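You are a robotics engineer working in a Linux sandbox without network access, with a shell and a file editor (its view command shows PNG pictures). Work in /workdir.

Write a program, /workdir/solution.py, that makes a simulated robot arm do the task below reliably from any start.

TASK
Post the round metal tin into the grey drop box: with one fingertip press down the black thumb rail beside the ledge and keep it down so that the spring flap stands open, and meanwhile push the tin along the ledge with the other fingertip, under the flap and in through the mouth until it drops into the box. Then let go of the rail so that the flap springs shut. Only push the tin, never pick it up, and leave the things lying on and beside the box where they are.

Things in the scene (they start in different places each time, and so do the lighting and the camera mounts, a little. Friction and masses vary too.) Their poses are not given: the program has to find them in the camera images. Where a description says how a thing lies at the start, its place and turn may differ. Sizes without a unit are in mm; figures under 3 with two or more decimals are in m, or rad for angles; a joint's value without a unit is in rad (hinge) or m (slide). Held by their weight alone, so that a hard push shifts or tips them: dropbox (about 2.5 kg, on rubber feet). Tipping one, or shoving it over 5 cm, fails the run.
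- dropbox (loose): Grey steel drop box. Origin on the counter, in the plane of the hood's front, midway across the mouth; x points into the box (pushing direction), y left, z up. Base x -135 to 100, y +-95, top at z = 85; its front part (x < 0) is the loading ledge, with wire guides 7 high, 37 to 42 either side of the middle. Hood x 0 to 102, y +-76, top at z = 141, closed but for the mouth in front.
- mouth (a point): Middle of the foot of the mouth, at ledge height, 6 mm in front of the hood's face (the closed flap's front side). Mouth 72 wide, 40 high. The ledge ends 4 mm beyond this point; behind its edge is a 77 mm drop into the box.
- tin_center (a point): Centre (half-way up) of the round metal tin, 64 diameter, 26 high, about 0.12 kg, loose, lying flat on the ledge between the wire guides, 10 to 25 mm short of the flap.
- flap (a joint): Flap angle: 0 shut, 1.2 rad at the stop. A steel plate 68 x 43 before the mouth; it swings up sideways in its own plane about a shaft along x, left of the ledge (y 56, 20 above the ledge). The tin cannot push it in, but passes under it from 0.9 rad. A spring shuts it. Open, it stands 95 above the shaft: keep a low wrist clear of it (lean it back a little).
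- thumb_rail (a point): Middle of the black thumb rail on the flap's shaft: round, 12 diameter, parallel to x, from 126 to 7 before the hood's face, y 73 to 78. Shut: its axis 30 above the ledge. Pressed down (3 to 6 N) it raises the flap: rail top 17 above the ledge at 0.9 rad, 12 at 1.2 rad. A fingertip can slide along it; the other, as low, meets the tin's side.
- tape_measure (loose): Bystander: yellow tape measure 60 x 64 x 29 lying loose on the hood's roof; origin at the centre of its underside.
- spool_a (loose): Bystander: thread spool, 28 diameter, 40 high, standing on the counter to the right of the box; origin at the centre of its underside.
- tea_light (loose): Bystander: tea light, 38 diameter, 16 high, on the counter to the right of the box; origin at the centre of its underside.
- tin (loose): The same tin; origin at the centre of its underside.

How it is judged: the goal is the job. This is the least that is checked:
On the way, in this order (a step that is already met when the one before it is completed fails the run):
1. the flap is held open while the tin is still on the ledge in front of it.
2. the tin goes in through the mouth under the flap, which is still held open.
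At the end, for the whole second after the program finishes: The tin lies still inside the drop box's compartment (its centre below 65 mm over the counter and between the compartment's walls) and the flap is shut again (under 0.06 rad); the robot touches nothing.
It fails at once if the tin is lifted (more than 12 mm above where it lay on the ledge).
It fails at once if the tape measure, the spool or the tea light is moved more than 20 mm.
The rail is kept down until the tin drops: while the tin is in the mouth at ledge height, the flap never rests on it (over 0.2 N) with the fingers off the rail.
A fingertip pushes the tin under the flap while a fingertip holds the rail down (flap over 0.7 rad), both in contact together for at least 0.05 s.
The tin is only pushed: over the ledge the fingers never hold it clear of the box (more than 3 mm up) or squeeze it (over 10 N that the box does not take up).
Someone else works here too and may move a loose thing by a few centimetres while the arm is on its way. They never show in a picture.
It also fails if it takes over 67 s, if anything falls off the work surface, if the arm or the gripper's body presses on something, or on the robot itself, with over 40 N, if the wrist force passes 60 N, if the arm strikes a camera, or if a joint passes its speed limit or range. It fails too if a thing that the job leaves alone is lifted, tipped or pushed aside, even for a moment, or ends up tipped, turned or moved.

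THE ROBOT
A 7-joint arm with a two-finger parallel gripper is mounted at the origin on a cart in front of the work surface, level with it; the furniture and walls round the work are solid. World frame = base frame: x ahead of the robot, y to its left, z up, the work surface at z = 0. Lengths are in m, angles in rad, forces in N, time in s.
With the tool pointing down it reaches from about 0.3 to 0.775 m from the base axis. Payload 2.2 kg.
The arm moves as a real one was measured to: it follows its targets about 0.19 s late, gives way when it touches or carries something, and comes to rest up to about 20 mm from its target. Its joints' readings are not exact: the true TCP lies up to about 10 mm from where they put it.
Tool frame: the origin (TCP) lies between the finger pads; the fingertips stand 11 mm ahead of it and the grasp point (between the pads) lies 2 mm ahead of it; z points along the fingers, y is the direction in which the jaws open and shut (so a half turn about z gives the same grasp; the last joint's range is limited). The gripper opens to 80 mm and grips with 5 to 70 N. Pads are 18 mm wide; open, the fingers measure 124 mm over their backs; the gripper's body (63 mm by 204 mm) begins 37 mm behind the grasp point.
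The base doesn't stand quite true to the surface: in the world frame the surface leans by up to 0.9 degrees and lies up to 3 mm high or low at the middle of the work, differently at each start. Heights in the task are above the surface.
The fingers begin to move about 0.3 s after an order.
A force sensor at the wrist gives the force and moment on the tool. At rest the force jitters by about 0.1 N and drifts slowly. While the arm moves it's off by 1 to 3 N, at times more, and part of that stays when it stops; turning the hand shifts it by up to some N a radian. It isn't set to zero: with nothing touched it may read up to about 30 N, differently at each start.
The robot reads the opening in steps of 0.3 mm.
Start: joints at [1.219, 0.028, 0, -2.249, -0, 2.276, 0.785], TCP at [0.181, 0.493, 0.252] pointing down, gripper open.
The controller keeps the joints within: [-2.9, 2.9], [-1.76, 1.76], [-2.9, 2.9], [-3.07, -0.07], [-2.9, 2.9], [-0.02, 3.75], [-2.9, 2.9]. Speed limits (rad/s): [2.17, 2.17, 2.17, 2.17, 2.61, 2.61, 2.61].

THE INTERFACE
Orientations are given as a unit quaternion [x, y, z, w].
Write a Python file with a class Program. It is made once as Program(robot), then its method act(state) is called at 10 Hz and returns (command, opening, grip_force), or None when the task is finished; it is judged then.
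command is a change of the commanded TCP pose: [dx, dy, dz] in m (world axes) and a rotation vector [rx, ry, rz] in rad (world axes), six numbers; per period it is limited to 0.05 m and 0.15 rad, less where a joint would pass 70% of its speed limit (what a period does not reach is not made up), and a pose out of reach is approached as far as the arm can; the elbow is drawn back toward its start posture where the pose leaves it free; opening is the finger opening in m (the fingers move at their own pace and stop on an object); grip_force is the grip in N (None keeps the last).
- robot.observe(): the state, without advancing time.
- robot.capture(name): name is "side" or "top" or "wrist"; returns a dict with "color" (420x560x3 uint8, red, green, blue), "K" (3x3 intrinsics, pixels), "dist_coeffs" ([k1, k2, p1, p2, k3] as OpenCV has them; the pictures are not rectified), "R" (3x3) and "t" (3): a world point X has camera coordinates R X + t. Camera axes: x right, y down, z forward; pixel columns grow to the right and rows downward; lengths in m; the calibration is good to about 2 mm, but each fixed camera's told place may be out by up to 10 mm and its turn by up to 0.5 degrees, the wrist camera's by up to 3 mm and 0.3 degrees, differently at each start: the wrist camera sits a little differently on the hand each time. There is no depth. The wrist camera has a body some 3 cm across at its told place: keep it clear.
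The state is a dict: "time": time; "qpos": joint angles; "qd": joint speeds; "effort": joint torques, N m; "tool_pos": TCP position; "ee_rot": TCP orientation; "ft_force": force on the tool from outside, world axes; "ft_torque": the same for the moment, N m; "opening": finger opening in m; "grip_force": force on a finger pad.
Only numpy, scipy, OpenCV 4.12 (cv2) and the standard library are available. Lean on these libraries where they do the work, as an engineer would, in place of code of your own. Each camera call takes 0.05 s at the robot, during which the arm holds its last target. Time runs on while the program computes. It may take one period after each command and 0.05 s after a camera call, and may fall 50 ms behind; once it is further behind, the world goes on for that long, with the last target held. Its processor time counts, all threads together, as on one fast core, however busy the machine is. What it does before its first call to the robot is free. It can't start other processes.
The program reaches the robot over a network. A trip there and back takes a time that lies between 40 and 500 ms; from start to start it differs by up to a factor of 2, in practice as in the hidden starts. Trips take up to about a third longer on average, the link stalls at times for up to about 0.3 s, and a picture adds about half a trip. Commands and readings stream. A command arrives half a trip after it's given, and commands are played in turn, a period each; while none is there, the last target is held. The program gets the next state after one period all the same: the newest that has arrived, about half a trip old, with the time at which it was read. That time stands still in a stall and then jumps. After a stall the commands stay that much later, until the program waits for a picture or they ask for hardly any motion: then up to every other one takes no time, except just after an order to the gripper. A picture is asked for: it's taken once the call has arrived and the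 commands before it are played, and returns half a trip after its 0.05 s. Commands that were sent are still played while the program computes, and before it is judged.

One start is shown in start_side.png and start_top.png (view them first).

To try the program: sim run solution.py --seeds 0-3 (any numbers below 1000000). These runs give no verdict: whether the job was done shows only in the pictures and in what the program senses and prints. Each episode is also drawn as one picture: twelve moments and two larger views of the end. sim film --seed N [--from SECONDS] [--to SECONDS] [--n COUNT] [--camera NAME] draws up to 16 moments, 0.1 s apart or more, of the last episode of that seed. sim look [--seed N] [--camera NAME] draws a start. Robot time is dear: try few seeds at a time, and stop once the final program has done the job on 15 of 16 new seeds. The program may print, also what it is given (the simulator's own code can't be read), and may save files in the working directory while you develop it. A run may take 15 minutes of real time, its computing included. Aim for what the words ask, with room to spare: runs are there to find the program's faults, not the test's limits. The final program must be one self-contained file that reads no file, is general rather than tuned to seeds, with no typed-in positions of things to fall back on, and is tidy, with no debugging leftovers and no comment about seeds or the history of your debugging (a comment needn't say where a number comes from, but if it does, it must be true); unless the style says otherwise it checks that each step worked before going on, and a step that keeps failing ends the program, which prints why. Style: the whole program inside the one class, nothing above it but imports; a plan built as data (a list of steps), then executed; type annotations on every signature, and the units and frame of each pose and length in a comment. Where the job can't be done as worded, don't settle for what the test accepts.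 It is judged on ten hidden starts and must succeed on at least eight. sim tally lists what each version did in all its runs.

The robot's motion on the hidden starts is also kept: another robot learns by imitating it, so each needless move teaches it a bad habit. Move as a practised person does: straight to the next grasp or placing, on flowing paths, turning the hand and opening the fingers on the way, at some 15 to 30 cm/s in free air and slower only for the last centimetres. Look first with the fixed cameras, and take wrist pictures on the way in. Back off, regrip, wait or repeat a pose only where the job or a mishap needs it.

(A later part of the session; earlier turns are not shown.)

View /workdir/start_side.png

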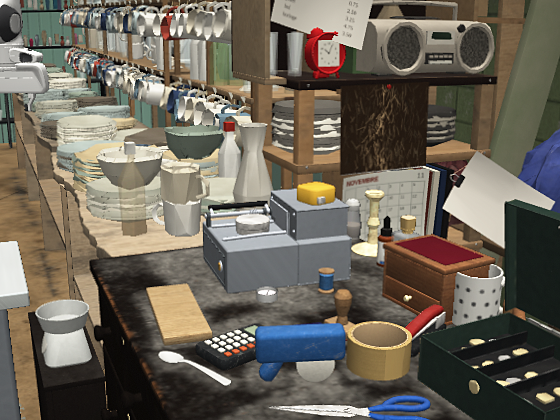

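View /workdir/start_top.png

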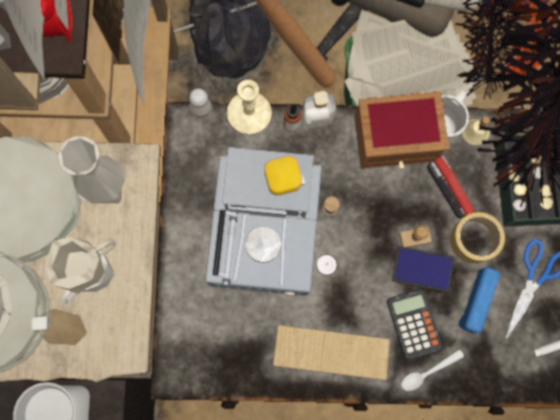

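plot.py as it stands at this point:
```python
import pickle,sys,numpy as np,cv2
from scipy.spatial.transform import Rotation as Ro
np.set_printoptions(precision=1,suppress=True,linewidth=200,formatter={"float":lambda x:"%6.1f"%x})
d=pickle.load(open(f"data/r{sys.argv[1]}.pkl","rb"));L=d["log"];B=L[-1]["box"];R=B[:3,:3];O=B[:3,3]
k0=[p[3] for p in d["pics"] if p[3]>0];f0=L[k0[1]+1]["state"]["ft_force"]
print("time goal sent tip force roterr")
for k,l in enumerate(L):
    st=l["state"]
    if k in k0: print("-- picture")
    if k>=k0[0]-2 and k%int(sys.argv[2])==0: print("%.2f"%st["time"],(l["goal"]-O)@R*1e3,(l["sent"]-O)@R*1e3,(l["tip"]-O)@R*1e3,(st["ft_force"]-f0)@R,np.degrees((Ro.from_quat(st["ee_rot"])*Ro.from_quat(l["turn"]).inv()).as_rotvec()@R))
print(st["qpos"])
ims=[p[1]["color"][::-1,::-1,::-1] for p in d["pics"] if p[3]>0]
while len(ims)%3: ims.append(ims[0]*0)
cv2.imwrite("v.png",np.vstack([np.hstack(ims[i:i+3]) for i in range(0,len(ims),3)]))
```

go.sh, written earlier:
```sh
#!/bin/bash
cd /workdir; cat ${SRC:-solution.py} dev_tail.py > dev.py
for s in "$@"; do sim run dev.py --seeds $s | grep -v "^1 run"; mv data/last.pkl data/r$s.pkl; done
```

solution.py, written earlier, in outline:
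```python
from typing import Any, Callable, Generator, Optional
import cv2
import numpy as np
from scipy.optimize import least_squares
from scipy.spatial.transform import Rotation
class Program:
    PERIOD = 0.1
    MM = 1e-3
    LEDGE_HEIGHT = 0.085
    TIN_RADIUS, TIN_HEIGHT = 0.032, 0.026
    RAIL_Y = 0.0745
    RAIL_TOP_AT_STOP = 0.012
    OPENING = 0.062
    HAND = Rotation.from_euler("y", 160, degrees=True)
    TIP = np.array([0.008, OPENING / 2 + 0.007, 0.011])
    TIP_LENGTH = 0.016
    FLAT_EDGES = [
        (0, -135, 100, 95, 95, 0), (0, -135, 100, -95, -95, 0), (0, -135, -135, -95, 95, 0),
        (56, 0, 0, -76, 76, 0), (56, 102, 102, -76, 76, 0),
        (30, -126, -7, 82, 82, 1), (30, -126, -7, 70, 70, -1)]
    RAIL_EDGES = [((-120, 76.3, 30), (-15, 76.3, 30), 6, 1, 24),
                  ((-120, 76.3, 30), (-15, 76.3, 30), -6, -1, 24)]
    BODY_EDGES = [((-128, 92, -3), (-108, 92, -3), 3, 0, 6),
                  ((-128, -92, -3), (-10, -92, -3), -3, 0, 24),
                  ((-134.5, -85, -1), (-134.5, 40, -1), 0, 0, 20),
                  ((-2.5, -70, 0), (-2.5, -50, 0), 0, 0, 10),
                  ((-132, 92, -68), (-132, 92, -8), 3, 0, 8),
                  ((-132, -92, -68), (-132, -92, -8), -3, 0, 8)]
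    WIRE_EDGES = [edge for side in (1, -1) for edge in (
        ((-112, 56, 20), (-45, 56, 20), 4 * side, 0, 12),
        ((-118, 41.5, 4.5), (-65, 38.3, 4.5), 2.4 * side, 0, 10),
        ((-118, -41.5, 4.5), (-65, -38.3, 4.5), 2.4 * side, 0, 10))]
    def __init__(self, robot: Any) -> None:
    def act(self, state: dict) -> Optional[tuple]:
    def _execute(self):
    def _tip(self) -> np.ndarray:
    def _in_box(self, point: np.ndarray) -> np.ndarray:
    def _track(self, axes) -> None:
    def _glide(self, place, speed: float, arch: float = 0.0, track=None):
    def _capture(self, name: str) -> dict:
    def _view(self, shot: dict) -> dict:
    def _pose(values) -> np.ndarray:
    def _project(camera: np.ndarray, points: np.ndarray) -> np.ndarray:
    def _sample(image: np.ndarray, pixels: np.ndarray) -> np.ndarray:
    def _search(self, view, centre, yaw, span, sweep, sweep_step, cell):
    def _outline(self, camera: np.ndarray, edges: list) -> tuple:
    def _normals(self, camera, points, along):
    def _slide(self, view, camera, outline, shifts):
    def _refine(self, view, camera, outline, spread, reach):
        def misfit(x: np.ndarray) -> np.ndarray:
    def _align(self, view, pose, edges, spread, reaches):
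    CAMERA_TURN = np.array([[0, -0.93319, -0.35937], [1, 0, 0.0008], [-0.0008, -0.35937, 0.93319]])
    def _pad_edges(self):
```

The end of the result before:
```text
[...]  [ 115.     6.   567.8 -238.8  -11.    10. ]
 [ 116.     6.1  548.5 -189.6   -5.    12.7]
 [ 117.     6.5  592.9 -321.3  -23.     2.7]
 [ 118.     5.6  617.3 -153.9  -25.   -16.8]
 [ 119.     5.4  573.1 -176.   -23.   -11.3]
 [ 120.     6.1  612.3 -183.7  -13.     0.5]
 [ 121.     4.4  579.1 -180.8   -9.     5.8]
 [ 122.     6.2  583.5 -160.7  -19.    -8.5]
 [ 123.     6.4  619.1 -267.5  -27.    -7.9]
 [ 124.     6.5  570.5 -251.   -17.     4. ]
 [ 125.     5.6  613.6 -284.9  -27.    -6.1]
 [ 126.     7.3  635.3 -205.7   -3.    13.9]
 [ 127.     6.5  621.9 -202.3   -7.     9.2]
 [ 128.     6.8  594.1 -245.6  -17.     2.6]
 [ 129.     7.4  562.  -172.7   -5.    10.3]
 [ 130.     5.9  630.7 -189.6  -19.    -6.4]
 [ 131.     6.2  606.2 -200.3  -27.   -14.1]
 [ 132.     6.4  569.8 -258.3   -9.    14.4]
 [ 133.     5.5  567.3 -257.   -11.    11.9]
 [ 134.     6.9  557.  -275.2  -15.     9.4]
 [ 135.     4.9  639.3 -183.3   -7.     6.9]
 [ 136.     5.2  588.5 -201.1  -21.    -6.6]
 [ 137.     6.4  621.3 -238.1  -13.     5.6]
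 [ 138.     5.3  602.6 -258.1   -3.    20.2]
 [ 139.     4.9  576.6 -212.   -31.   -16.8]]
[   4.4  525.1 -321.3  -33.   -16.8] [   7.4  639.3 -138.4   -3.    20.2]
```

```bash
cd /workdir; cat > solution.py <<'E'
from typing import Any, Generator, Iterator, Optional, Sequence

import cv2
import numpy as np
from scipy.optimize import least_squares
from scipy.spatial.transform import Rotation


class Program:
    """Posts the tin: the left fingertip slides along the thumb rail, the right one pushes the tin.

    The hand leans back from the flap, with the wrist camera trailing, so the camera sees the
    ledge and both fingertips at once. The arm is soft: a target below the rail's stop keeps the
    rail down with a few newtons.

    Frames (poses are 4x4 matrices with their translation in m):
      world  the base frame, as the joint readings give it
      box    origin on top of the ledge, in the plane of the hood's front, midway across the
             mouth; x into the box, y left, z up
      tool   origin at the TCP; z along the fingers, y along the jaws, x towards the camera
    """

    # A step yields once per control period and returns None, or the reason why it failed.
    Step = Generator[None, None, Optional[str]]
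    TRIES = 3
    PERIOD = 0.1  # s
    MM = 0.001  # m

    # The hand.
    OPENING = 0.060  # m; sets one fingertip on the rail and the other behind the tin's middle
    LEAN = Rotation.from_euler("y", 160, degrees=True)  # tool in box frame: leaning back 20 deg
    HEEL = np.array([0.008, OPENING / 2 + 0.007, 0.011])  # m, tool; lowest edge of the rail finger
    TOE = HEEL * [-1, -1, 1]  # m, tool; leading edge of the pushing finger

    # The box and the tin.
    LEDGE_HEIGHT = 0.085  # m, world z
    TIN_RADIUS, TIN_HEIGHT = 0.032, 0.026  # m
    RAIL_Y = 0.073  # m, box y of the rail when it is down
    RAIL_REAR, RAIL_FRONT = -0.120, -0.032  # m, box x; the stretch of rail that the heel may use
    RAIL_SHUT, RAIL_OPEN = 0.036, 0.017  # m, box z of the rail's top: flap shut, tin can pass
    RAIL_LOST = 0.005  # m, box z; a heel this low is no longer on the rail
    TOE_AT_DROP = -0.030  # m, box x; by here the tin's centre is past the ledge's edge
    FORCE_LIMIT = 20.0  # N

    # Coarse outline seen from above, in mm in the box frame: (z, x0, x1, y0, y1, sign), where sign
    # is +1 if the picture gets brighter towards +y, -1 if darker, 0 if that is not known.
    FLAT_EDGES = [(0, -135, 100, 95, 95, 0), (0, -135, 100, -95, -95, 0),
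                  (0, -135, -135, -95, 95, 0), (56, 0, 0, -76, 76, 0), (56, 102, 102, -76, 76, 0),
                  (30, -126, -7, 82, 82, 1), (30, -126, -7, 70, 70, -1)]

    # Fine outlines, each one side of a rod, in mm in the box frame: (start, end, radius, sign,
    # samples). The radius is positive for the left side, as seen looking from start to end; sign
    # is +1 if the picture gets brighter towards the left, -1 if darker, 0 if that is not known.
    RAIL_EDGES = [((-120, 76.3, 30), (-15, 76.3, 30), 6, 1, 24),
                  ((-120, 76.3, 30), (-15, 76.3, 30), -6, -1, 24)]
    BODY_EDGES = [((-128, 92, -3), (-108, 92, -3), 3, 0, 6),
                  ((-128, -92, -3), (-10, -92, -3), -3, 0, 24),
                  ((-134.5, -85, -1), (-134.5, 40, -1), 0, 0, 20),
                  ((-2.5, -70, 0), (-2.5, -50, 0), 0, 0, 10),
                  ((-132, 92, -68), (-132, 92, -8), 3, 0, 8),
                  ((-132, -92, -68), (-132, -92, -8), -3, 0, 8)]
    WIRE_EDGES = [edge for side in (1, -1) for edge in (
        ((-112, 56, 20), (-45, 56, 20), 4 * side, 0, 12),
        ((-118, 41.5, 4.5), (-65, 38.3, 4.5), 2.4 * side, 0, 10),
        ((-118, -41.5, 4.5), (-65, -38.3, 4.5), 2.4 * side, 0, 10))]
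    SILL_EDGES = [((-2.5, 12, 0), (-2.5, 27, 0), 0, 1, 12)]  # the ledge's end, inside the mouth

    def __init__(self, robot: Any) -> None:
        cv2.setNumThreads(1)
        self.robot = robot
        self.state: dict = {}
        self.box = np.eye(4)  # pose of the box in the world
        self.tin = np.zeros(2)  # m, box x and y of the tin's centre
        self.mount = np.eye(4)  # told pose of the wrist camera in the tool frame
        self.goal = np.zeros(3)  # m, world; where the heel should be
        self.turn = Rotation.identity()  # commanded orientation of the tool in the world
        self.sag = np.zeros(3)  # m, world; how far the heel settles from its command
        self.sent: list = []  # (time in s, commanded heel in m, commanded orientation), world
        self.free_force = np.zeros(3)  # N, world; the wrist's reading with nothing touched
        self.steps = self._execute(self._plan())

    def act(self, state: dict) -> Optional[tuple]:
        self.state = state
        if not self.sent:
            self.goal, self.turn = self._at(self.HEEL), Rotation.from_quat(state["ee_rot"])
            self.sent.append((state["time"], self.goal, self.turn))
        try:
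            next(self.steps)
        except StopIteration:
            return None
        _, last, last_turn = self.sent[-1]
        heel = self.goal - self.sag
        self.sent.append((self.state["time"], heel, self.turn))
        shift = heel - self.turn.apply(self.HEEL) - (last - last_turn.apply(self.HEEL))
        return np.r_[shift, (self.turn * last_turn.inv()).as_rotvec()], self.OPENING, None

    # ------------------------------------------------------------------ the plan

    def _plan(self) -> list[dict]:
        """Steps in order; `retry` is where to resume if one fails.

        Places are the heel's, in m in the box frame; speeds are in m/s.
        """
        return [
            dict(name="survey", do=self._survey, retry="survey", args={}),
            dict(name="reach", do=self._reach, retry="reach",
                 args=dict(place=(-0.135, self.RAIL_Y, 0.105), speed=0.28)),
            dict(name="aim", do=self._aim, retry="aim", args=dict(height=0.048, speed=0.15)),
            dict(name="press", do=self._press, retry="aim", args=dict(height=-0.003, speed=0.05)),
            dict(name="push", do=self._push, retry="aim", args=dict(toe_x=-0.020, speed=0.06)),
            dict(name="drop", do=self._see_drop, retry="drop", args={}),
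            dict(name="release", do=self._release, retry="release",
                 args=dict(place=(-0.060, self.RAIL_Y, 0.075), speed=0.15)),
        ]

    def _execute(self, plan: list[dict]) -> Iterator[None]:
        names = [step["name"] for step in plan]
        failures = dict.fromkeys(names, 0)
        index = 0
        while index < len(plan):
            step = plan[index]
            fault = yield from step["do"](**step["args"])
            if fault is None:
                index += 1
                continue
            failures[step["name"]] += 1
            print(f"Step '{step['name']}' failed: {fault}.")
            if failures[step["name"]] == self.TRIES:
                print(f"Giving up after {self.TRIES} tries.")
                if index >= names.index("press"):
                    yield from self._glide(self._in_box(self.goal) + [0, 0, 0.07], 0.1)
                return
            index = names.index(step["retry"])
        print("The tin is in the box and the flap is shut.")

    # ------------------------------------------------------------------ the steps

    def _survey(self) -> Step:
        """Finds the box anywhere in reach with the top camera, and notes the wrist camera's mount."""
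        wrist = self._capture("wrist")
        self.mount = np.linalg.inv(wrist["from_world"] @ self._pose(
            self.state["tool_pos"], Rotation.from_quat(self.state["ee_rot"]).as_rotvec()))
        ahead = self._pose([0.55, 0, 0], [0, 0, 0])  # middle of the arm's reach, world
        score, self.box = self._search(self._capture("top"), ahead, 0.42, 0.003, range(-72, 73, 4))
        if score < 4:
            yield
            return "the top camera shows no drop box"
        return None

    def _reach(self, place: Sequence[float], speed: float) -> Step:
        """Swings over to `place` (m, box) at `speed` (m/s) and looks at the ledge."""
        distance = np.linalg.norm(self._in_box(self.goal) - place)  # m
        yield from self._glide(place, speed, arch=0.15 * distance)
        view = self._look()
        return self._find_box(view) or self._find_tin(view)

    def _aim(self, height: float, speed: float) -> Step:
        """Brings the heel to `height` (m, box z) over its landing place and checks the aim."""
        for _ in self._glide([self._landing(), self.RAIL_Y, height], speed):
            self._track([1, 1, 1])
            yield
        view = self._look()
        fault = self._find_box(view) or self._find_tin(view)
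        if fault:
            return fault
        self.free_force = self.state["ft_force"]
        miss = self._in_box(self._at(self.HEEL))[:2] - [self._landing(), self.RAIL_Y]  # m, box
        if np.any(np.abs(miss) > [0.012, 0.005]):
            return f"the fingertip is {np.linalg.norm(miss) / self.MM:.0f} mm off its mark"
        if self._landing() + self._lead() > self.tin[0] - self.TIN_RADIUS:
            return "there is no room for a fingertip behind the tin"
        return None

    def _press(self, height: float, speed: float) -> Step:
        """Lowers the heel's target to `height` (m, box z), and further if the spring needs it."""
        for _ in self._glide([self._landing(), self.RAIL_Y, height], speed):
            if self._in_box(self._at(self.HEEL))[2] > self.RAIL_SHUT + 0.004:
                self._track([1, 1, 0])
            fault = self._contact_fault()
            if fault:
                return fault
            yield
        for _ in range(25):
            fault = self._contact_fault()
            if fault or self._in_box(self._at(self.HEEL))[2] < self.RAIL_OPEN:
                return fault
            self.goal = self.goal - [0, 0, 0.0006]
            yield
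        return "the rail does not go down"

    def _push(self, toe_x: float, speed: float) -> Step:
        """Slides along the rail until the toe is at `toe_x` (m, box x), keeping the rail down."""
        start_x, _, height = self._in_box(self.goal)  # m, box
        end_x = min(toe_x - self._lead(), self.RAIL_FRONT)  # m, box
        for _ in self._glide([end_x, self.RAIL_Y, height], speed):
            heel = self._in_box(self._at(self.HEEL))
            if heel[0] > start_x + 0.005:
                self._track([0, 0.5, 0])
            if heel[2] > self.RAIL_OPEN - 0.003:
                self.sag = self.sag + [0, 0, 0.0005]
            fault = self._contact_fault()
            if fault:
                return fault
            yield
        return None

    def _see_drop(self) -> Step:
        """Holds the rail down until the toe has arrived and the mouth is seen to be empty."""
        for _ in range(15):
            if self._in_box(self._at(self.TOE))[0] > self.TOE_AT_DROP or self._contact_fault():
                break
            yield
        view = self._look()
        if self._support(view, self.SILL_EDGES, 0.004) > 0.6:
            return None
        yield from self._glide(self._in_box(self.goal) + [0.004, 0, 0], 0.02)
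        return "the tin is still in the mouth"

    def _release(self, place: Sequence[float], speed: float) -> Step:
        """Lifts off to `place` (m, box) and checks that the rail has come all the way up."""
        yield from self._glide(place, speed)
        if self._support(self._look(), self.RAIL_EDGES, 0.003) < 0.6:
            return "the flap has not shut"
        return None

    def _lead(self) -> float:
        """How far the toe is ahead of the heel (m, box x)."""
        return self._in_box(self._at(self.TOE))[0] - self._in_box(self._at(self.HEEL))[0]

    def _landing(self) -> float:
        """Where on the rail the heel comes down (m, box x), so the toe is just behind the tin."""
        return max(self.tin[0] - self.TIN_RADIUS - 0.007 - self._lead(), self.RAIL_REAR)

    def _contact_fault(self) -> Optional[str]:
        if np.linalg.norm(self.state["ft_force"] - self.free_force) > self.FORCE_LIMIT:
            return "the fingers are blocked"
        if self._in_box(self._at(self.HEEL))[2] < self.RAIL_LOST:
            return "the fingertip has slipped off the rail"
        return None

    # ------------------------------------------------------------------ motion

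    def _at(self, point: np.ndarray) -> np.ndarray:
        """Measured place (m, world) of a point of the hand (m, tool)."""
        return self.state["tool_pos"] + Rotation.from_quat(self.state["ee_rot"]).apply(point)

    def _in_box(self, point: np.ndarray) -> np.ndarray:
        """A world point (m) in the box frame (m)."""
        return self.box[:3, :3].T @ (point - self.box[:3, 3])

    def _glide(self, place: Sequence[float], speed: float, arch: float = 0.0) -> Iterator[None]:
        """Leads the heel to `place` (m, box) at up to `speed` (m/s), turning the hand on the way.

        The path is a parabola, drawn `arch` (m) above its middle or else upright at its lower end.
        """
        start, start_turn = self.goal, self.turn
        end = self.box[:3, :3] @ place + self.box[:3, 3]  # m, world
        low, high = (start, end) if start[2] < end[2] else (end, start)
        bend = (start + end) / 2 + [0, 0, arch] if arch else np.r_[low[:2], high[2]]  # m, world
        u = np.linspace(0, 1, 50)[:, None]
        path = (1 - u) ** 2 * start + 2 * u * (1 - u) * bend + u ** 2 * end  # m, world
        length = np.r_[0, np.linalg.norm(np.diff(path, axis=0), axis=1).cumsum()]  # m
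        swing = (Rotation.from_matrix(self.box[:3, :3]) * self.LEAN * start_turn.inv()).as_rotvec()
        cruise = max(length[-1] / speed, np.linalg.norm(swing) / 0.7, self.PERIOD)  # s
        pace = np.convolve(np.ones(int(np.ceil(cruise / self.PERIOD))), np.hanning(8)[1:-1])
        for share in pace.cumsum() / pace.sum():
            self.goal = self._interpolate(share * length[-1], length, path)
            self.turn = Rotation.from_rotvec(share * swing) * start_turn
            yield

    def _track(self, weights: Sequence[float]) -> None:
        """Updates the sag along the box's axes, each by its weight.

        The heel is compared with the nearest of the commands it may be following just now, so
        that the delay of the arm and the link is not taken for sag.
        """
        times, heels, _ = zip(*self.sent)
        followed = self._interpolate(self.state["time"] - np.linspace(0.3, 0.9, 31), times, heels)
        errors = self._at(self.HEEL) - self.sag - followed  # m, world
        error = errors[np.linalg.norm(errors, axis=1).argmin()]
        axes = self.box[:3, :3]
        self.sag = self.sag + 0.3 * axes @ (weights * (axes.T @ error))

    @staticmethod
    def _interpolate(at: Any, knots: Sequence[float], points: Sequence[np.ndarray]) -> np.ndarray:
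        return np.stack([np.interp(at, knots, axis) for axis in np.transpose(points)], axis=-1)

    @staticmethod
    def _pose(shift: Sequence[float], turn: Sequence[float]) -> np.ndarray:
        """Pose from a translation (m) and a rotation vector (rad)."""
        pose = np.eye(4)
        pose[:3, :3], pose[:3, 3] = Rotation.from_rotvec(turn).as_matrix(), shift
        return pose

    # ------------------------------------------------------------------ finding things

    def _capture(self, name: str) -> dict:
        """An undistorted picture; its `camera` (3x4) takes world points (m) to pixels."""
        shot = self.robot.capture(name)
        self.state = self.robot.observe()
        colour = cv2.undistort(shot["color"], shot["K"], shot["dist_coeffs"]).astype(np.float32)
        from_world = np.vstack([np.c_[shot["R"], shot["t"]], [0, 0, 0, 1]])
        return dict(colour=colour, grey=np.log(cv2.cvtColor(colour, cv2.COLOR_RGB2GRAY) + 20),
                    from_world=from_world, camera=shot["K"] @ from_world[:3])

    def _look(self) -> dict:
        """A wrist picture, its camera's place corrected by where the finger pads show in it."""
        view = self._capture("wrist")
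        tool = np.linalg.inv(self.mount @ view["from_world"])  # pose in the world
        half = self.state["opening"] / 2 / self.MM
        pads = [edge for side in (1, -1) for edge in (  # mm, tool; laid out like RAIL_EDGES
            ((7.8, side * (half + 9.7), -4), (7.1, side * (half + 10), 8), 0, -side, 10),
            ((7.8, side * (half + 2), -5.8), (7.8, side * (half + 7), -5.8), 0, -side, 6),
            ((6, side * (half + 8.6), -5.8), (-8, side * (half + 8.6), -5.8), 0, side, 10))]
        shifts = np.mgrid[-5:5.1:0.5, -5:5.1:0.5, -4:4.1:2].reshape(3, -1).T * self.MM  # m, tool
        _, shift = self._slide(view, tool, self._outline(view, tool, pads), shifts)
        support, seen = self._align(view, tool @ self._pose(shift, [0, 0, 0]), pads,
                                    [0.005, 0.005, 0.005, 0, 0, 0], (3, 2))
        if support > 0.6:
            view["camera"] = view["camera"] @ seen @ np.linalg.inv(tool)
        return view

    def _find_box(self, view: dict) -> Optional[str]:
        """Fits the box to a wrist picture: from its last pose or, failing that, from a search."""
        support, box = self._fit_box(view, self.box)
        if support < 0.8:
            _, found = self._search(view, self.box, 0.08, 0.002, range(-24, 25, 3))
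            other_support, other = self._fit_box(view, found)
            if other_support > support:
                support, box = other_support, other
        if support < 0.65:
            return "the wrist camera cannot make out the box"
        self.box = box
        return None

    def _fit_box(self, view: dict, start: np.ndarray) -> tuple[float, np.ndarray]:
        """The bold edges pull the pose (world) in from `start`; the faint ones then sharpen it."""
        bold = self.RAIL_EDGES + self.BODY_EDGES
        _, box = self._align(view, start, bold, [0.01, 0.01, 0.01, 0, 0, 0.03], (20, 12, 6))
        return self._align(view, box, bold + self.WIRE_EDGES, [0.005] * 5 + [0.02], (4, 2.5, 2))

    def _find_tin(self, view: dict) -> Optional[str]:
        """Slides the outline of the tin's top and of its near foot along the ledge."""
        top, foot = np.linspace(0, 2, 48, endpoint=False), np.linspace(0.6, 1.4, 24)
        angles = np.pi * np.r_[top, foot]
        ring = np.c_[np.cos(angles), np.sin(angles), np.zeros_like(angles)]
        points = self.TIN_RADIUS * ring + [-0.06, 0, 0]  # m, box
        points[:len(top), 2] = self.TIN_HEIGHT - 0.0005
        shifts = np.mgrid[-50:51, -12:13, 0:1].reshape(3, -1).T * self.MM  # m, box
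        outline = (points, np.cross([0, 0, 1], ring), np.zeros_like(angles))
        score, shift = self._slide(view, self.box, outline, shifts)
        if score < 0.4:
            return "the tin is not on the ledge"
        self.tin = (points[:len(top)].mean(axis=0) + shift)[:2]
        return None

    def _support(self, view: dict, edges: list, slack: float) -> float:
        """How plainly (0 to 1) edges of the box show within `slack` (m, box x and y) of their place."""
        shifts = slack * np.mgrid[-1:1.1:0.2, -1:1.1:0.2, 0:1].reshape(3, -1).T
        return self._slide(view, self.box, self._outline(view, self.box, edges), shifts)[0]

    # ------------------------------------------------------------------ edge matching

    def _search(self, view: dict, near: np.ndarray, span: float, cell: float,
                turns: Sequence[int]) -> tuple[float, np.ndarray]:
        """Score and pose (world) of the best match of the box's coarse outline.

        Tries a grid of `cell` (m) within `span` (m) of the pose `near`, turned by `turns` (deg).
        """
        inner, rim = int(span / cell), int(0.14 / cell) + 1  # cells
        size, corner = 2 * (inner + rim) + 1, -(inner + rim) * cell
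        best = (-np.inf, near)
        for yaw in np.arctan2(near[1, 0], near[0, 0]) + np.radians(turns):
            frame = self._pose([*near[:2, 3], self.LEDGE_HEIGHT], [0, 0, yaw])
            plans = {}
            for z in {edge[0] for edge in self.FLAT_EDGES}:
                grid = [[cell, 0, corner], [0, cell, corner], [0, 0, z * self.MM], [0, 0, 1]]
                plans[z] = cv2.warpPerspective(
                    view["grey"], view["camera"] @ frame @ grid, (size, size),
                    flags=cv2.INTER_LINEAR | cv2.WARP_INVERSE_MAP, borderMode=cv2.BORDER_REPLICATE)
            score = 0
            for z, *ends, sign in self.FLAT_EDGES:
                x0, x1, y0, y1 = np.array(ends) * self.MM / cell
                slope = cv2.Sobel(plans[z], cv2.CV_32F, int(x0 == x1), int(y0 == y1),
                                  scale=0.3 if sign else 0.8)
                slope = cv2.blur(np.clip(slope, -1, 1), (int(x1 - x0) + 1, int(y1 - y0) + 1))
                row, column = rim + round((y0 + y1) / 2), rim + round((x0 + x1) / 2)
                slope = slope[row:row + 2 * inner + 1, column:column + 2 * inner + 1]
                score = score + (2 * sign * slope if sign else np.abs(slope))
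            _, peak, _, where = cv2.minMaxLoc(score)
            if peak > best[0]:
                best = (peak, frame @ self._pose([*(np.array(where) - inner) * cell, 0], [0, 0, 0]))
        return best

    def _outline(self, view: dict, pose: np.ndarray, edges: list) -> tuple:
        """Points (m), directions and signs along `edges`, in the frame whose world pose is `pose`."""
        camera = view["camera"] @ pose
        eye = -np.linalg.solve(camera[:, :3], camera[:, 3])
        parts = []
        for start, end, radius, sign, count in edges:
            axis = np.linspace(start, end, count) * self.MM
            along = np.tile((axis[-1] - axis[0]) / np.linalg.norm(axis[-1] - axis[0]), (count, 1))
            left = np.cross(along, axis - eye)
            left /= np.linalg.norm(left, axis=1, keepdims=True)
            parts.append((axis + radius * self.MM * left, along, np.full(count, sign)))
        return tuple(np.concatenate(part) for part in zip(*parts))

    def _slide(self, view: dict, pose: np.ndarray, outline: tuple,
               shifts: np.ndarray) -> tuple[float, np.ndarray]:
        """Score (0 to 1) and best of `shifts` (m, frame of `pose`) for an outline."""
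        points, along, signs = outline
        camera = view["camera"] @ pose
        normals = self._normals(camera, points, along)
        pixels = self._project(camera, points + shifts[:, None])
        step = (self._sample(view["grey"], pixels + 1.5 * normals)
                - self._sample(view["grey"], pixels - 1.5 * normals))
        score = np.clip(np.where(signs, signs * step, np.abs(step)) / 0.2, -1, 1).mean(axis=1)
        return score.max(), shifts[score.argmax()]

    def _align(self, view: dict, pose: np.ndarray, edges: list, spread: Sequence[float],
               reaches: Sequence[float]) -> tuple[float, np.ndarray]:
        """Share of the edge points that fit, and the pose (world) that lays them on the picture.

        `spread` is the doubt in the pose (3 x m, 3 x rad, own frame); there is one round for each
        of `reaches` (pixels).
        """
        def misfit(change: np.ndarray) -> np.ndarray:
            moved = self._project(camera @ self._pose(*np.split(change * spread, 2)), points)
            return np.r_[((moved - found) * normals).sum(axis=1)[seen], change]

        for reach in reaches:
            camera = view["camera"] @ pose
            points, along, signs = self._outline(view, pose, edges)
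            normals = self._normals(camera, points, along)
            found, seen = self._snap(view, self._project(camera, points), normals, signs, reach)
            fit = least_squares(misfit, np.zeros(6), loss="cauchy", f_scale=max(0.5, reach / 5),
                                max_nfev=8)
            pose = pose @ self._pose(*np.split(fit.x * spread, 2))
        return np.sum(np.abs(fit.fun[:-6]) < 1) / len(points), pose

    def _snap(self, view: dict, pixels: np.ndarray, normals: np.ndarray, signs: np.ndarray,
              reach: float) -> tuple[np.ndarray, np.ndarray]:
        """The best edge within `reach` (pixels) along each normal, and whether there is one."""
        offsets = np.arange(-reach - 1, reach + 1.25, 0.5)
        across = pixels[:, None] + offsets[:, None] * normals[:, None]
        tangents = normals[:, None, ::-1] * [1, -1]
        profile = sum(self._sample(view["colour"], across + k * tangents) for k in (-1, 0, 1)) / 3
        step, offsets = profile[:, 3:] - profile[:, :-3], (offsets[3:] + offsets[:-3]) / 2
        strength = np.linalg.norm(step, axis=2) * (signs[:, None] * step.sum(axis=2) >= 0)
        peaks = (strength[:, 1:-1] >= strength[:, :-2]) & (strength[:, 1:-1] > strength[:, 2:])
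        rating = peaks * np.sqrt(strength[:, 1:-1]) * np.exp(-0.5 * (offsets[1:-1] / reach) ** 2)
        best = rating.argmax(axis=1) + 1
        before, top, after = (strength[np.arange(len(best)), best + k] for k in (-1, 0, 1))
        between = np.clip((before - after) / np.minimum(before - 2 * top + after, -1e-6), -1, 1)
        inside = ((pixels > 3) & (pixels < np.array(view["grey"].shape[::-1]) - 4)).all(axis=1)
        found = pixels + (offsets[best] + 0.25 * between)[:, None] * normals
        return found, inside & peaks.any(axis=1) & (top > 8)

    def _normals(self, camera: np.ndarray, points: np.ndarray, along: np.ndarray) -> np.ndarray:
        """Unit vectors in the picture that point to the left of an outline."""
        tangents = self._project(camera, points + self.MM * along) - self._project(camera, points)
        return tangents[:, ::-1] * [1, -1] / np.linalg.norm(tangents, axis=1, keepdims=True)

    @staticmethod
    def _project(camera: np.ndarray, points: np.ndarray) -> np.ndarray:
        pixels = points @ camera[:, :3].T + camera[:, 3]
        return pixels[..., :2] / pixels[..., 2:]

    @staticmethod
    def _sample(image: np.ndarray, pixels: np.ndarray) -> np.ndarray:
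        return cv2.remap(image, pixels.astype(np.float32), None, cv2.INTER_LINEAR,
                         borderMode=cv2.BORDER_REPLICATE)
E
cat > off.py <<'E'
import pickle,numpy as np,time,sys
from solution import *
np.set_printoptions(precision=1,suppress=True)
class R:
    def capture(s,n): return s.c
    def observe(s): return s.s
def mk():
    r=R();p=Program(r);d=pickle.load(open("data/s0.pkl","rb"));r.c,r.s=d["wrist"],d["state"]
    w=p._capture("wrist");p.mount=np.linalg.inv(w["from_world"]@p._pose(r.s["tool_pos"],Rotation.from_quat(r.s["ee_rot"]).as_rotvec()))
    o=p._slide
    def sl(*a):
        x=o(*a);p.last=x[0];return x
    p._slide=sl
    return r,p
if __name__=="__main__":
  for f in sys.argv[1:]:
    d=pickle.load(open(f"data/r{f}.pkl","rb"));r,p=mk()
    for n,c,s,k in d["pics"]:
        if k==0: continue
        r.c,r.s=c,s;B=d["log"][-1]["box"];p.box=B;v=p._look()
        t=p._find_tin(v);a=p.last;sup,b=p._fit_box(v,B)
        print(f,k,"tin %.2f"%a,p.tin*1e3,"sill %.2f rail %.2f box %.2f"%(p._support(v,p.SILL_EDGES,.004),p._support(v,p.RAIL_EDGES,.003),sup),p._in_box((b@[-.1,.075,.02,1])[:3])*1e3)
E
python3 off.py 0
```

```text
0 29 tin 0.74 [-49.   2.] sill 0.21 rail 1.00 box 0.98 [-99.6  75.2  19. ]
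0 36 tin 0.69 [-48.   2.] sill 0.15 rail 1.00 box 0.94 [-100.    75.    19.9]
0 66 tin 0.65 [-48.   3.] sill 0.11 rail 0.13 box 0.47 [-100.5   75.3   18.4]
0 81 tin 0.42 [-49.   3.] sill 0.12 rail 0.06 box 0.42 [-98.3  70.6  17.2]
0 97 tin 0.62 [-12.   1.] sill 0.02 rail 0.12 box 0.38 [-99.4  74.3  18.1]
0 114 tin 0.22 [-12.   1.] sill 1.00 rail 0.09 box 0.27 [-106.2   75.7   22.6]
0 127 tin 0.27 [-12.   1.] sill 1.00 rail 1.00 box 0.77 [-101.7   72.7   19.2]
```

```bash
cd /workdir; ./go.sh 138 109 103; python3 plot.py 138 1; python3 off.py 138 109 103
```

```text
seed 138: stopped at 1.17 s: the program stopped with an error, or used up its computing time (1.17 s)
  peaks (forces smoothed over 0.04 s; joint_speed as a share of its limit): {'wrist_N': 0.05, 'joint_speed': 0.0}
  printed:
    Traceback (most recent call last):
      File "/workdir/dev.py", line 486, in act
        self.log.append(dict(state=state, box=self.box.copy(), goal=self.goal, bias=self.bias.copy(), sent=self.sent[-1][1], turn=self.turn.as_quat(), tip=self._tip(), tin=np.array(self.tin)))
                                                                                    ^^^^^^^^^
    AttributeError: 'Program' object has no attribute 'bias'
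seed 109: stopped at 1.62 s: the program stopped with an error, or used up its computing time (1.62 s)
  peaks (forces smoothed over 0.04 s; joint_speed as a share of its limit): {'wrist_N': 0.03, 'joint_speed': 0.0}
  printed:
    Traceback (most recent call last):
      File "/workdir/dev.py", line 486, in act
        self.log.append(dict(state=state, box=self.box.copy(), goal=self.goal, bias=self.bias.copy(), sent=self.sent[-1][1], turn=self.turn.as_quat(), tip=self._tip(), tin=np.array(self.tin)))
                                                                                    ^^^^^^^^^
    AttributeError: 'Program' object has no attribute 'bias'
seed 103: stopped at 1.62 s: the program stopped with an error, or used up its computing time (1.62 s)
  peaks (forces smoothed over 0.04 s; joint_speed as a share of its limit): {'wrist_N': 0.03, 'joint_speed': 0.0}
  printed:
    Traceback (most recent call last):
      File "/workdir/dev.py", line 486, in act
        self.log.append(dict(state=state, box=self.box.copy(), goal=self.goal, bias=self.bias.copy(), sent=self.sent[-1][1], turn=self.turn.as_quat(), tip=self._tip(), tin=np.array(self.tin)))
                                                                                    ^^^^^^^^^
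    AttributeError: 'Program' object has no attribute 'bias'
mv: cannot stat 'data/last.pkl': No such file or directory
mv: cannot stat 'data/last.pkl': No such file or directory
mv: cannot stat 'data/last.pkl': No such file or directory
Traceback (most recent call last):
  File "/workdir/plot.py", line 4, in <module>
    d=pickle.load(open(f"data/r{sys.argv[1]}.pkl","rb"));L=d["log"];B=L[-1]["box"];R=B[:3,:3];O=B[:3,3]
                  ~~~~^^^^^^^^^^^^^^^^^^^^^^^^^^^^^^^^^
FileNotFoundError: [Errno 2] No such file or directory: 'data/r138.pkl'
Traceback (most recent call last):
  File "/workdir/off.py", line 17, in <module>
    d=pickle.load(open(f"data/r{f}.pkl","rb"));r,p=mk()
                  ~~~~^^^^^^^^^^^^^^^^^^^^^^^
FileNotFoundError: [Errno 2] No such file or directory: 'data/r138.pkl'
```

```bash
cd /workdir; sed -i 's/self.bias.copy/self.sag.copy/; s/tip=self._tip()/tip=self._at(self.HEEL), toe=self._at(self.TOE)/' dev_tail.py; ./go.sh 138 && python3 plot.py 138 1 && ./go.sh 109 103;  python3 off.py 138 109 103
```

```text
seed 138: ran (19.17 s, 0.74 s of it while the program computed)
  peaks (forces smoothed over 0.04 s; joint_speed as a share of its limit): {'wrist_N': 35.68, 'joint_speed': 0.69}
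  printed:
    Step 'push' failed: the fingers are blocked.
    Step 'aim' failed: the fingertip is 9 mm off its mark.
    Step 'push' failed: the fingers are blocked.
    Step 'aim' failed: the wrist camera cannot make out the box.
    Step 'aim' failed: the wrist camera cannot make out the box.
    Giving up after 3 tries.
seed 138 drawn, picture: /workdir/pics/film_15_138.png
time goal sent tip force roterr
4.31 [-136.6   72.0  108.8] [-136.6   72.0  108.8] [-208.3  188.6  155.3] [  -0.0    1.2    0.3] [   5.6    3.9  -19.5]
4.41 [-136.0   70.8  108.2] [-136.0   70.8  108.2] [-198.1  164.9  145.9] [   0.8   -0.8    0.5] [   5.4    3.6  -16.1]
-- picture
4.51 [-135.2   70.8  108.2] [-130.1   62.4  107.5] [-156.4  104.6  113.5] [  -0.5   -1.2   -0.9] [   5.2    3.4  -12.8]
5.27 [-132.1   70.8  108.1] [-122.6   55.0  106.0] [-156.0  104.3  113.7] [  -0.2   -0.2    0.0] [   2.4    2.9   -5.2]
5.38 [-125.4   70.9  107.2] [-112.5   49.5  104.0] [-156.0  104.3  113.8] [   0.2    0.1    0.2] [   2.5    2.9   -5.2]
5.47 [-115.5   71.1  103.6] [-100.1   45.5   99.7] [-156.0  104.3  113.8] [  -0.1   -0.1    0.3] [   2.7    2.8   -5.2]
5.58 [-105.6   71.3   95.5] [ -88.1   42.4   91.0] [-156.0  104.3  113.8] [  -0.1   -0.1    0.5] [   2.8    2.8   -5.3]
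5.67 [ -98.8   71.7   83.7] [ -79.8   40.4   78.8] [-155.6  103.3  113.7] [  -0.2    0.2    0.3] [   3.0    2.8   -5.4]
5.74 [ -95.4   72.0   71.3] [ -75.4   40.0   66.2] [-154.3   99.4  113.3] [  -0.6    0.5    0.0] [   2.7    2.7   -5.3]
5.88 [ -94.1   72.3   60.9] [ -73.4   41.1   55.2] [-148.2   87.7  113.5] [  -0.5    0.4   -0.5] [   1.6    2.3   -4.7]
5.97 [ -93.7   72.5   54.1] [ -72.7   42.2   47.5] [-139.9   80.5  113.9] [  -0.1    0.1    0.9] [   1.0    1.8   -4.5]
6.08 [ -93.7   72.5   51.0] [ -73.1   43.1   43.5] [-129.7   76.4  112.8] [   1.0   -0.4    0.6] [   0.9    1.2   -4.5]
6.17 [ -93.7   72.6   50.2] [ -73.2   43.1   42.2] [-122.9   75.8  109.7] [  -0.3   -0.1    0.1] [   1.4    1.1   -4.2]
-- picture
6.28 [ -93.9   72.5   50.1] [ -73.0   42.0   42.2] [ -95.2   75.7   48.2] [  -0.7    0.7    1.1] [   1.2    1.0   -4.2]
7.05 [ -94.5   72.4   49.3] [ -73.5   41.3   41.3] [ -94.6   75.4   48.4] [   0.0    0.0    0.0] [   2.0    2.2   -3.7]
7.16 [ -95.2   72.2   47.0] [ -74.2   40.9   39.0] [ -94.1   74.9   48.8] [   0.1   -0.1    0.4] [   1.9    2.1   -3.8]
7.26 [ -95.8   72.2   43.3] [ -74.8   40.7   35.3] [ -93.9   74.8   48.9] [   0.3    0.2    0.3] [   1.9    2.1   -3.8]
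7.36 [ -96.2   72.2   38.8] [ -75.3   40.5   30.8] [ -93.9   74.8   48.9] [  -0.3    0.1    0.3] [   2.0    2.1   -3.8]
7.46 [ -96.5   72.2   33.9] [ -75.6   40.4   26.0] [ -93.9   74.7   49.0] [   0.0    0.2    0.4] [   1.9    2.1   -3.7]
7.56 [ -96.7   72.3   29.1] [ -76.0   40.4   21.2] [ -93.6   74.5   49.1] [   0.0    0.2    0.4] [   1.7    2.0   -3.7]
7.65 [ -96.9   72.4   24.3] [ -76.3   40.3   16.3] [ -93.4   74.2   48.6] [   0.4    0.0   -0.0] [   1.5    2.0   -3.7]
7.77 [ -97.0   72.5   19.5] [ -76.6   40.3   11.5] [ -94.1   73.5   46.8] [   0.2    0.0   -0.3] [   1.3    2.0   -3.8]
7.86 [ -97.1   72.6   14.7] [ -76.7   40.3    6.7] [ -95.0   73.0   44.3] [  -0.2    0.2   -0.4] [   1.3    2.0   -3.8]
7.96 [ -97.2   72.7    9.9] [ -76.8   40.4    1.9] [ -95.9   73.0   40.8] [  -0.3   -0.2    0.1] [   1.3    2.1   -3.8]
8.06 [ -97.2   72.8    5.3] [ -76.8   40.5   -2.7] [ -96.5   73.5   36.8] [  -0.0    0.3    0.2] [   1.3    2.1   -3.7]
8.16 [ -97.2   72.8    1.6] [ -76.9   40.6   -6.4] [ -96.3   74.5   33.2] [  -0.8    3.1    4.2] [   1.4    2.1   -3.7]
8.25 [ -97.2   72.9   -0.8] [ -76.9   40.7   -8.8] [ -96.4   76.2   30.1] [  -1.0    3.0    3.5] [   1.5    2.1   -3.7]
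8.36 [ -97.2   72.9   -1.9] [ -76.9   40.7   -9.9] [ -96.3   77.8   26.4] [  -1.2    2.7    3.8] [   1.5    2.0   -3.6]
8.46 [ -97.2   72.9   -2.2] [ -76.9   40.7  -10.2] [ -96.5   78.8   22.5] [   0.0    3.5    3.2] [   1.6    2.0   -3.6]
8.56 [ -97.2   73.0   -2.8] [ -76.9   40.7  -10.8] [ -96.6   79.0   18.2] [   0.3    3.1    2.3] [   1.6    2.0   -3.6]
8.66 [ -96.9   73.0   -2.8] [ -76.5   40.7  -10.7] [ -96.6   78.3   13.6] [   0.0    1.7    3.2] [   1.6    1.9   -3.7]
8.76 [ -95.6   73.0   -2.8] [ -75.2   40.7  -10.7] [ -96.3   77.0    9.9] [  -8.0    3.5   17.1] [   1.6    1.9   -3.7]
8.86 [ -92.6   72.9   -2.0] [ -72.6   39.4  -10.0] [ -96.1   77.2    9.9] [  -9.8    3.3   17.8] [   1.3    1.7   -3.5]
8.97 [ -92.6   72.9    1.0] [ -72.8   38.4   -8.5] [ -96.1   77.1   10.0] [  -9.7    3.8   16.1] [   1.0    1.5   -3.4]
9.05 [ -92.6   72.7    7.5] [ -73.0   37.7   -3.9] [ -96.1   77.0   10.1] [  -9.2    4.2   15.0] [   0.8    1.4   -3.4]
9.16 [ -92.8   72.5   17.7] [ -73.3   37.1    4.0] [ -96.1   77.1   10.1] [  -9.2    3.5   14.3] [   0.6    1.2   -3.3]
9.24 [ -93.3   72.4   29.4] [ -73.9   36.6   13.9] [ -96.1   77.2   10.1] [  -8.4    2.9   13.9] [   0.6    1.1   -3.3]
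9.35 [ -94.2   72.3   39.6] [ -74.8   36.4   22.6] [ -96.2   77.2   10.1] [  -8.0    3.0   13.5] [   0.8    0.9   -3.3]
9.46 [ -95.5   72.5   46.0] [ -76.0   36.4   27.9] [ -96.1   77.2   10.1] [  -8.9    3.5   13.6] [   0.9    0.9   -3.2]
9.56 [ -96.9   72.8   48.6] [ -77.4   36.6   29.6] [ -96.1   77.1   10.3] [  -7.7    3.4   10.8] [   1.0    1.0   -3.2]
9.66 [ -97.5   73.0   48.8] [ -77.7   36.8   29.1] [ -95.9   76.8   10.9] [  -3.2    2.4    4.7] [   1.2    1.3   -3.4]
-- picture
9.76 [ -97.3   73.0   48.8] [ -78.9   39.0   32.5] [ -90.9   65.1   35.2] [  -1.5    1.8    1.8] [   1.4    1.4   -3.7]
10.57 [ -96.6   73.1   48.8] [ -79.7   40.8   35.6] [ -90.9   65.1   35.2] [  -0.1    0.4   -0.1] [   1.5    0.9   -5.1]
10.67 [ -95.4   73.2   48.7] [ -79.7   42.2   37.8] [ -90.9   65.1   35.2] [  -0.1    0.2   -0.1] [   1.5    0.9   -5.1]
10.78 [ -94.3   73.3   48.4] [ -79.5   43.4   39.2] [ -90.9   65.1   35.2] [  -0.2    0.3   -0.2] [   1.5    0.9   -5.1]
10.87 [ -93.7   73.4   47.9] [ -79.6   44.2   40.1] [ -90.9   65.1   35.2] [   0.2    0.2    0.0] [   1.5    0.9   -5.1]
10.97 [ -93.7   73.4   47.7] [ -80.1   44.8   41.0] [ -90.8   65.4   35.4] [  -0.1    0.1   -0.1] [   1.5    0.9   -5.1]
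-- picture
11.07 [ -93.8   73.2   47.6] [ -81.2   44.3   40.9] [ -89.9   73.7   45.5] [   0.6    0.1   -0.0] [   1.5    0.8   -5.0]
11.84 [ -94.1   73.0   46.6] [ -82.2   44.0   39.9] [ -90.2   73.7   45.4] [  -0.2   -0.1   -0.4] [   1.8    0.7   -4.6]
11.94 [ -94.3   72.7   44.3] [ -83.0   43.8   37.6] [ -90.2   73.7   45.4] [   0.1    0.0   -0.3] [   1.8    0.7   -4.6]
12.03 [ -94.6   72.6   40.7] [ -83.7   43.6   34.0] [ -90.2   73.7   45.4] [  -0.0   -0.0    0.0] [   1.8    0.7   -4.6]
12.14 [ -94.7   72.5   36.4] [ -84.2   43.5   29.6] [ -90.2   73.7   45.4] [  -0.2   -0.0   -0.3] [   1.8    0.7   -4.6]
12.24 [ -94.9   72.5   31.7] [ -84.6   43.4   25.0] [ -90.2   73.7   45.4] [  -0.1    0.1   -0.4] [   1.8    0.7   -4.6]
12.34 [ -95.0   72.5   27.1] [ -85.3   43.3   20.4] [ -90.7   73.5   45.3] [  -0.1   -0.1   -0.4] [   1.8    0.7   -4.6]
12.44 [ -95.0   72.5   22.5] [ -85.5   43.2   15.7] [ -91.7   73.2   44.8] [  -0.1    0.2   -0.0] [   1.8    0.8   -4.7]
12.53 [ -95.1   72.6   17.8] [ -85.5   43.2   11.1] [ -92.9   73.2   44.0] [  -0.0   -0.1    0.3] [   1.9    0.9   -4.7]
12.64 [ -95.1   72.7   13.2] [ -85.1   43.1    6.5] [ -94.3   73.9   42.9] [   0.3   -0.2    0.1] [   1.9    1.0   -4.7]
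12.75 [ -95.2   72.7    8.6] [ -84.4   43.0    1.9] [ -96.3   73.8   40.8] [  -0.2    0.3    0.3] [   1.8    1.3   -4.5]
12.84 [ -95.2   72.8    4.2] [ -84.4   43.0   -2.5] [ -98.6   72.7   37.6] [   0.0   -0.5    0.4] [   1.6    1.5   -4.3]
12.94 [ -95.2   72.9    0.6] [ -84.4   43.1   -6.1] [-100.2   72.1   34.2] [   2.0    1.6    3.8] [   1.6    1.6   -4.2]
13.04 [ -95.2   73.0   -1.7] [ -84.4   43.2   -8.4] [-100.4   74.1   31.8] [   3.0    1.7    2.8] [   1.6    1.6   -4.1]
13.04 [ -95.2   73.0   -2.8] [ -84.4   43.2   -9.5] [-100.4   74.1   31.8] [   3.0    1.7    2.8] [   1.6    1.6   -4.1]
13.24 [ -95.2   73.0   -3.0] [ -84.4   43.2   -9.7] [-101.2   76.9   24.0] [   2.6    2.0    2.8] [   1.5    1.8   -4.0]
13.34 [ -95.2   73.0   -3.6] [ -84.4   43.2  -10.3] [-101.6   77.4   19.1] [   2.1    2.2    3.0] [   1.5    1.9   -4.0]
13.43 [ -94.9   73.0   -3.6] [ -84.1   43.2  -10.8] [-101.5   77.2   14.9] [   2.2    1.5    3.1] [   1.4    2.0   -4.0]
13.54 [ -93.6   73.0   -3.6] [ -82.8   43.2  -10.8] [-101.6   76.2   11.7] [   1.5    1.3    3.0] [   1.5    2.0   -4.0]
13.64 [ -90.7   73.0   -3.6] [ -79.9   43.2  -10.8] [-101.4   75.7    9.9] [  -1.7    1.4    9.4] [   1.5    2.0   -4.0]
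13.75 [ -86.3   73.0   -3.6] [ -75.5   43.2  -10.8] [-101.2   75.7    9.7] [  -4.1    2.3   11.1] [   1.3    1.8   -3.9]
13.85 [ -80.8   73.0   -3.6] [ -70.0   43.2  -10.8] [-101.2   75.6    9.6] [  -3.4    2.7   10.8] [   1.2    1.8   -3.9]
13.94 [ -75.1   73.0   -3.6] [ -64.3   43.2  -10.8] [-101.1   75.6    9.5] [  -4.3    2.7   11.9] [   1.1    1.7   -3.8]
14.03 [ -69.3   73.0   -3.6] [ -58.5   43.2  -10.8] [-101.1   75.6    9.4] [  -4.4    2.9   12.7] [   1.0    1.7   -3.8]
14.14 [ -63.6   73.0   -3.6] [ -52.8   43.2  -10.8] [-101.0   75.7    9.3] [  -5.1    2.8   13.1] [   0.9    1.6   -3.8]
14.24 [ -57.8   73.0   -3.6] [ -47.1   43.2  -10.8] [-101.0   75.7    9.3] [  -6.1    2.1   13.1] [   0.9    1.5   -3.7]
14.33 [ -52.1   73.0   -3.6] [ -41.3   43.2  -10.8] [-100.8   75.8    9.3] [  -8.3    2.1   13.4] [   0.8    1.5   -3.7]
14.44 [ -46.4   73.0   -3.6] [ -35.6   43.2  -10.8] [-100.4   75.8    9.2] [ -12.5    2.2   15.0] [   0.9    1.5   -3.7]
14.54 [ -40.9   73.0   -2.8] [ -27.4   42.3  -13.8] [-100.0   75.9    9.2] [ -16.4    2.1   16.7] [   1.0    1.4   -3.7]
14.65 [ -41.0   72.9    0.5] [ -24.3   41.7  -13.2] [ -99.6   75.9    9.0] [ -20.5    2.2   18.8] [   0.9    1.6   -3.8]
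14.74 [ -41.7   72.7    7.7] [ -21.3   41.1   -7.8] [ -99.2   75.9    8.9] [ -24.6    2.2   20.5] [   0.7    1.9   -3.8]
14.84 [ -44.2   72.5   18.5] [ -20.4   40.7    1.6] [ -96.3   75.6    9.5] [ -12.8    1.2   10.8] [   0.5    2.0   -3.8]
14.94 [ -50.7   72.4   30.6] [ -25.3   40.5   12.4] [ -86.6   75.0   10.2] [  -7.9   -0.4    7.1] [   0.5    1.8   -4.0]
15.04 [ -61.5   72.4   40.1] [ -36.0   40.6   21.3] [ -76.1   75.1    9.6] [ -12.8    0.5   12.3] [   0.7    1.7   -4.2]
15.15 [ -74.1   72.6   45.3] [ -48.5   40.7   26.3] [ -71.1   75.0    8.6] [ -26.7    1.3   23.7] [   0.7    1.8   -4.2]
15.24 [ -85.0   72.8   47.4] [ -58.2   41.0   28.3] [ -70.6   74.9    8.6] [ -27.1    2.3   22.2] [   0.5    1.9   -3.9]
15.34 [ -92.2   72.9   47.9] [ -63.3   41.2   28.6] [ -69.3   74.7    9.1] [ -16.1    1.9   12.4] [   0.2    2.0   -3.8]
15.44 [ -95.5   73.0   48.0] [ -65.5   41.4   27.0] [ -60.1   73.6   11.0] [  -3.8    1.0    3.1] [   0.3    1.5   -4.1]
15.53 [ -96.3   73.0   48.0] [ -66.5   41.5   27.2] [ -50.7   72.7   12.1] [  -2.2   -0.3    2.5] [   0.7    1.3   -4.5]
-- picture
15.63 [ -96.2   73.0   48.0] [ -72.0   42.6   33.3] [ -76.7   69.1   27.5] [  -1.8   -0.3    2.1] [   1.2    1.1   -4.7]
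16.51 [ -95.9   73.0   48.0] [ -75.9   43.3   37.8] [ -77.1   69.6   27.7] [  -0.0    0.3    0.1] [   1.8    1.9   -5.0]
16.61 [ -95.4   73.0   48.0] [ -78.6   43.8   41.1] [ -77.1   69.6   27.7] [   0.0   -0.0   -0.3] [   1.8    1.9   -5.0]
16.71 [ -95.0   73.0   48.0] [ -80.6   44.3   43.7] [ -77.1   69.6   27.7] [   0.1    0.1   -0.1] [   1.8    1.9   -5.0]
16.81 [ -94.7   73.0   48.0] [ -82.2   44.6   45.7] [ -77.1   69.6   27.7] [  -0.0    0.1    0.0] [   1.8    1.9   -5.0]
16.91 [ -94.6   73.0   48.0] [ -83.6   44.8   47.2] [ -77.2   69.9   28.1] [   0.3    0.0   -0.6] [   1.8    1.9   -5.0]
-- picture
17.01 [ -94.6   73.0   48.0] [ -83.6   44.8   47.2] [ -93.1   72.9   48.4] [   0.6   -0.2   -0.3] [   2.1    1.8   -5.1]
[   1.6   -0.8   -2.1   -2.1   -1.2    2.6   -1.8]
seed 109: ran (16.97 s, 0.45 s of it while the program computed)
  peaks (forces smoothed over 0.04 s; joint_speed as a share of its limit): {'wrist_N': 19.24, 'joint_speed': 0.51}
  printed:
    The tin is in the box and the flap is shut.
seed 109 drawn, picture: /workdir/pics/film_16_109.png
seed 103: ran (18.94 s, 0.58 s of it while the program computed)
  peaks (forces smoothed over 0.04 s; joint_speed as a share of its limit): {'wrist_N': 26.78, 'joint_speed': 0.64}
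  printed:
    Step 'push' failed: the fingers are blocked.
    Step 'aim' failed: the wrist camera cannot make out the box.
    Step 'aim' failed: the tin is not on the ledge.
    Step 'aim' failed: the tin is not on the ledge.
    Giving up after 3 tries.
seed 103 drawn, picture: /workdir/pics/film_17_103.png
138 32 tin 0.86 [-44.   0.] sill 0.57 rail 1.00 box 0.90 [-98.7  74.7  22. ]
138 43 tin 0.75 [-46.   0.] sill 0.19 rail 1.00 box 0.88 [-100.    74.9   20.8]
138 71 tin 0.62 [-47.   0.] sill 0.20 rail 0.68 box 0.73 [-100.3   75.3   19.7]
138 77 tin 0.69 [-47.   0.] sill 0.21 rail 0.84 box 0.82 [-100.   75.   20.]
138 116 tin 0.44 [-10.  -8.] sill 0.27 rail 0.28 box 0.56 [-99.8  74.9  19.4]
138 122 tin 0.53 [-10.  -8.] sill 0.27 rail 0.02 box 0.48 [-97.   71.9  10.3]
109 28 tin 0.73 [-53.  -2.] sill 0.49 rail 1.00 box 0.97 [-100.4   74.8   19. ]
109 38 tin 0.64 [-51.  -2.] sill -0.02 rail 0.98 box 0.81 [-100.   75.   20.]
109 90 tin 0.25 [-51.  -2.] sill 1.00 rail 0.10 box 0.42 [-99.8  73.6  20.4]
109 102 tin 0.26 [-51.  -2.] sill 1.00 rail 1.00 box 0.68 [-101.    72.5   19.8]
103 31 tin 0.82 [-53.  -2.] sill 0.69 rail 1.00 box 0.95 [-104.9   73.6   19. ]
103 42 tin 0.65 [-51.  -3.] sill 0.22 rail 0.99 box 0.85 [-104.8   72.7   20.3]
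103 101 tin 0.31 [-51.  -3.] sill 1.00 rail 0.08 box 0.44 [-100.6   73.7   16.8]
103 107 tin 0.31 [-51.  -3.] sill 1.00 rail 0.82 box 0.82 [-100.    74.9   19.9]
103 113 tin 0.32 [-51.  -3.] sill 1.00 rail 0.94 box 0.82 [-100.   75.   20.]
```

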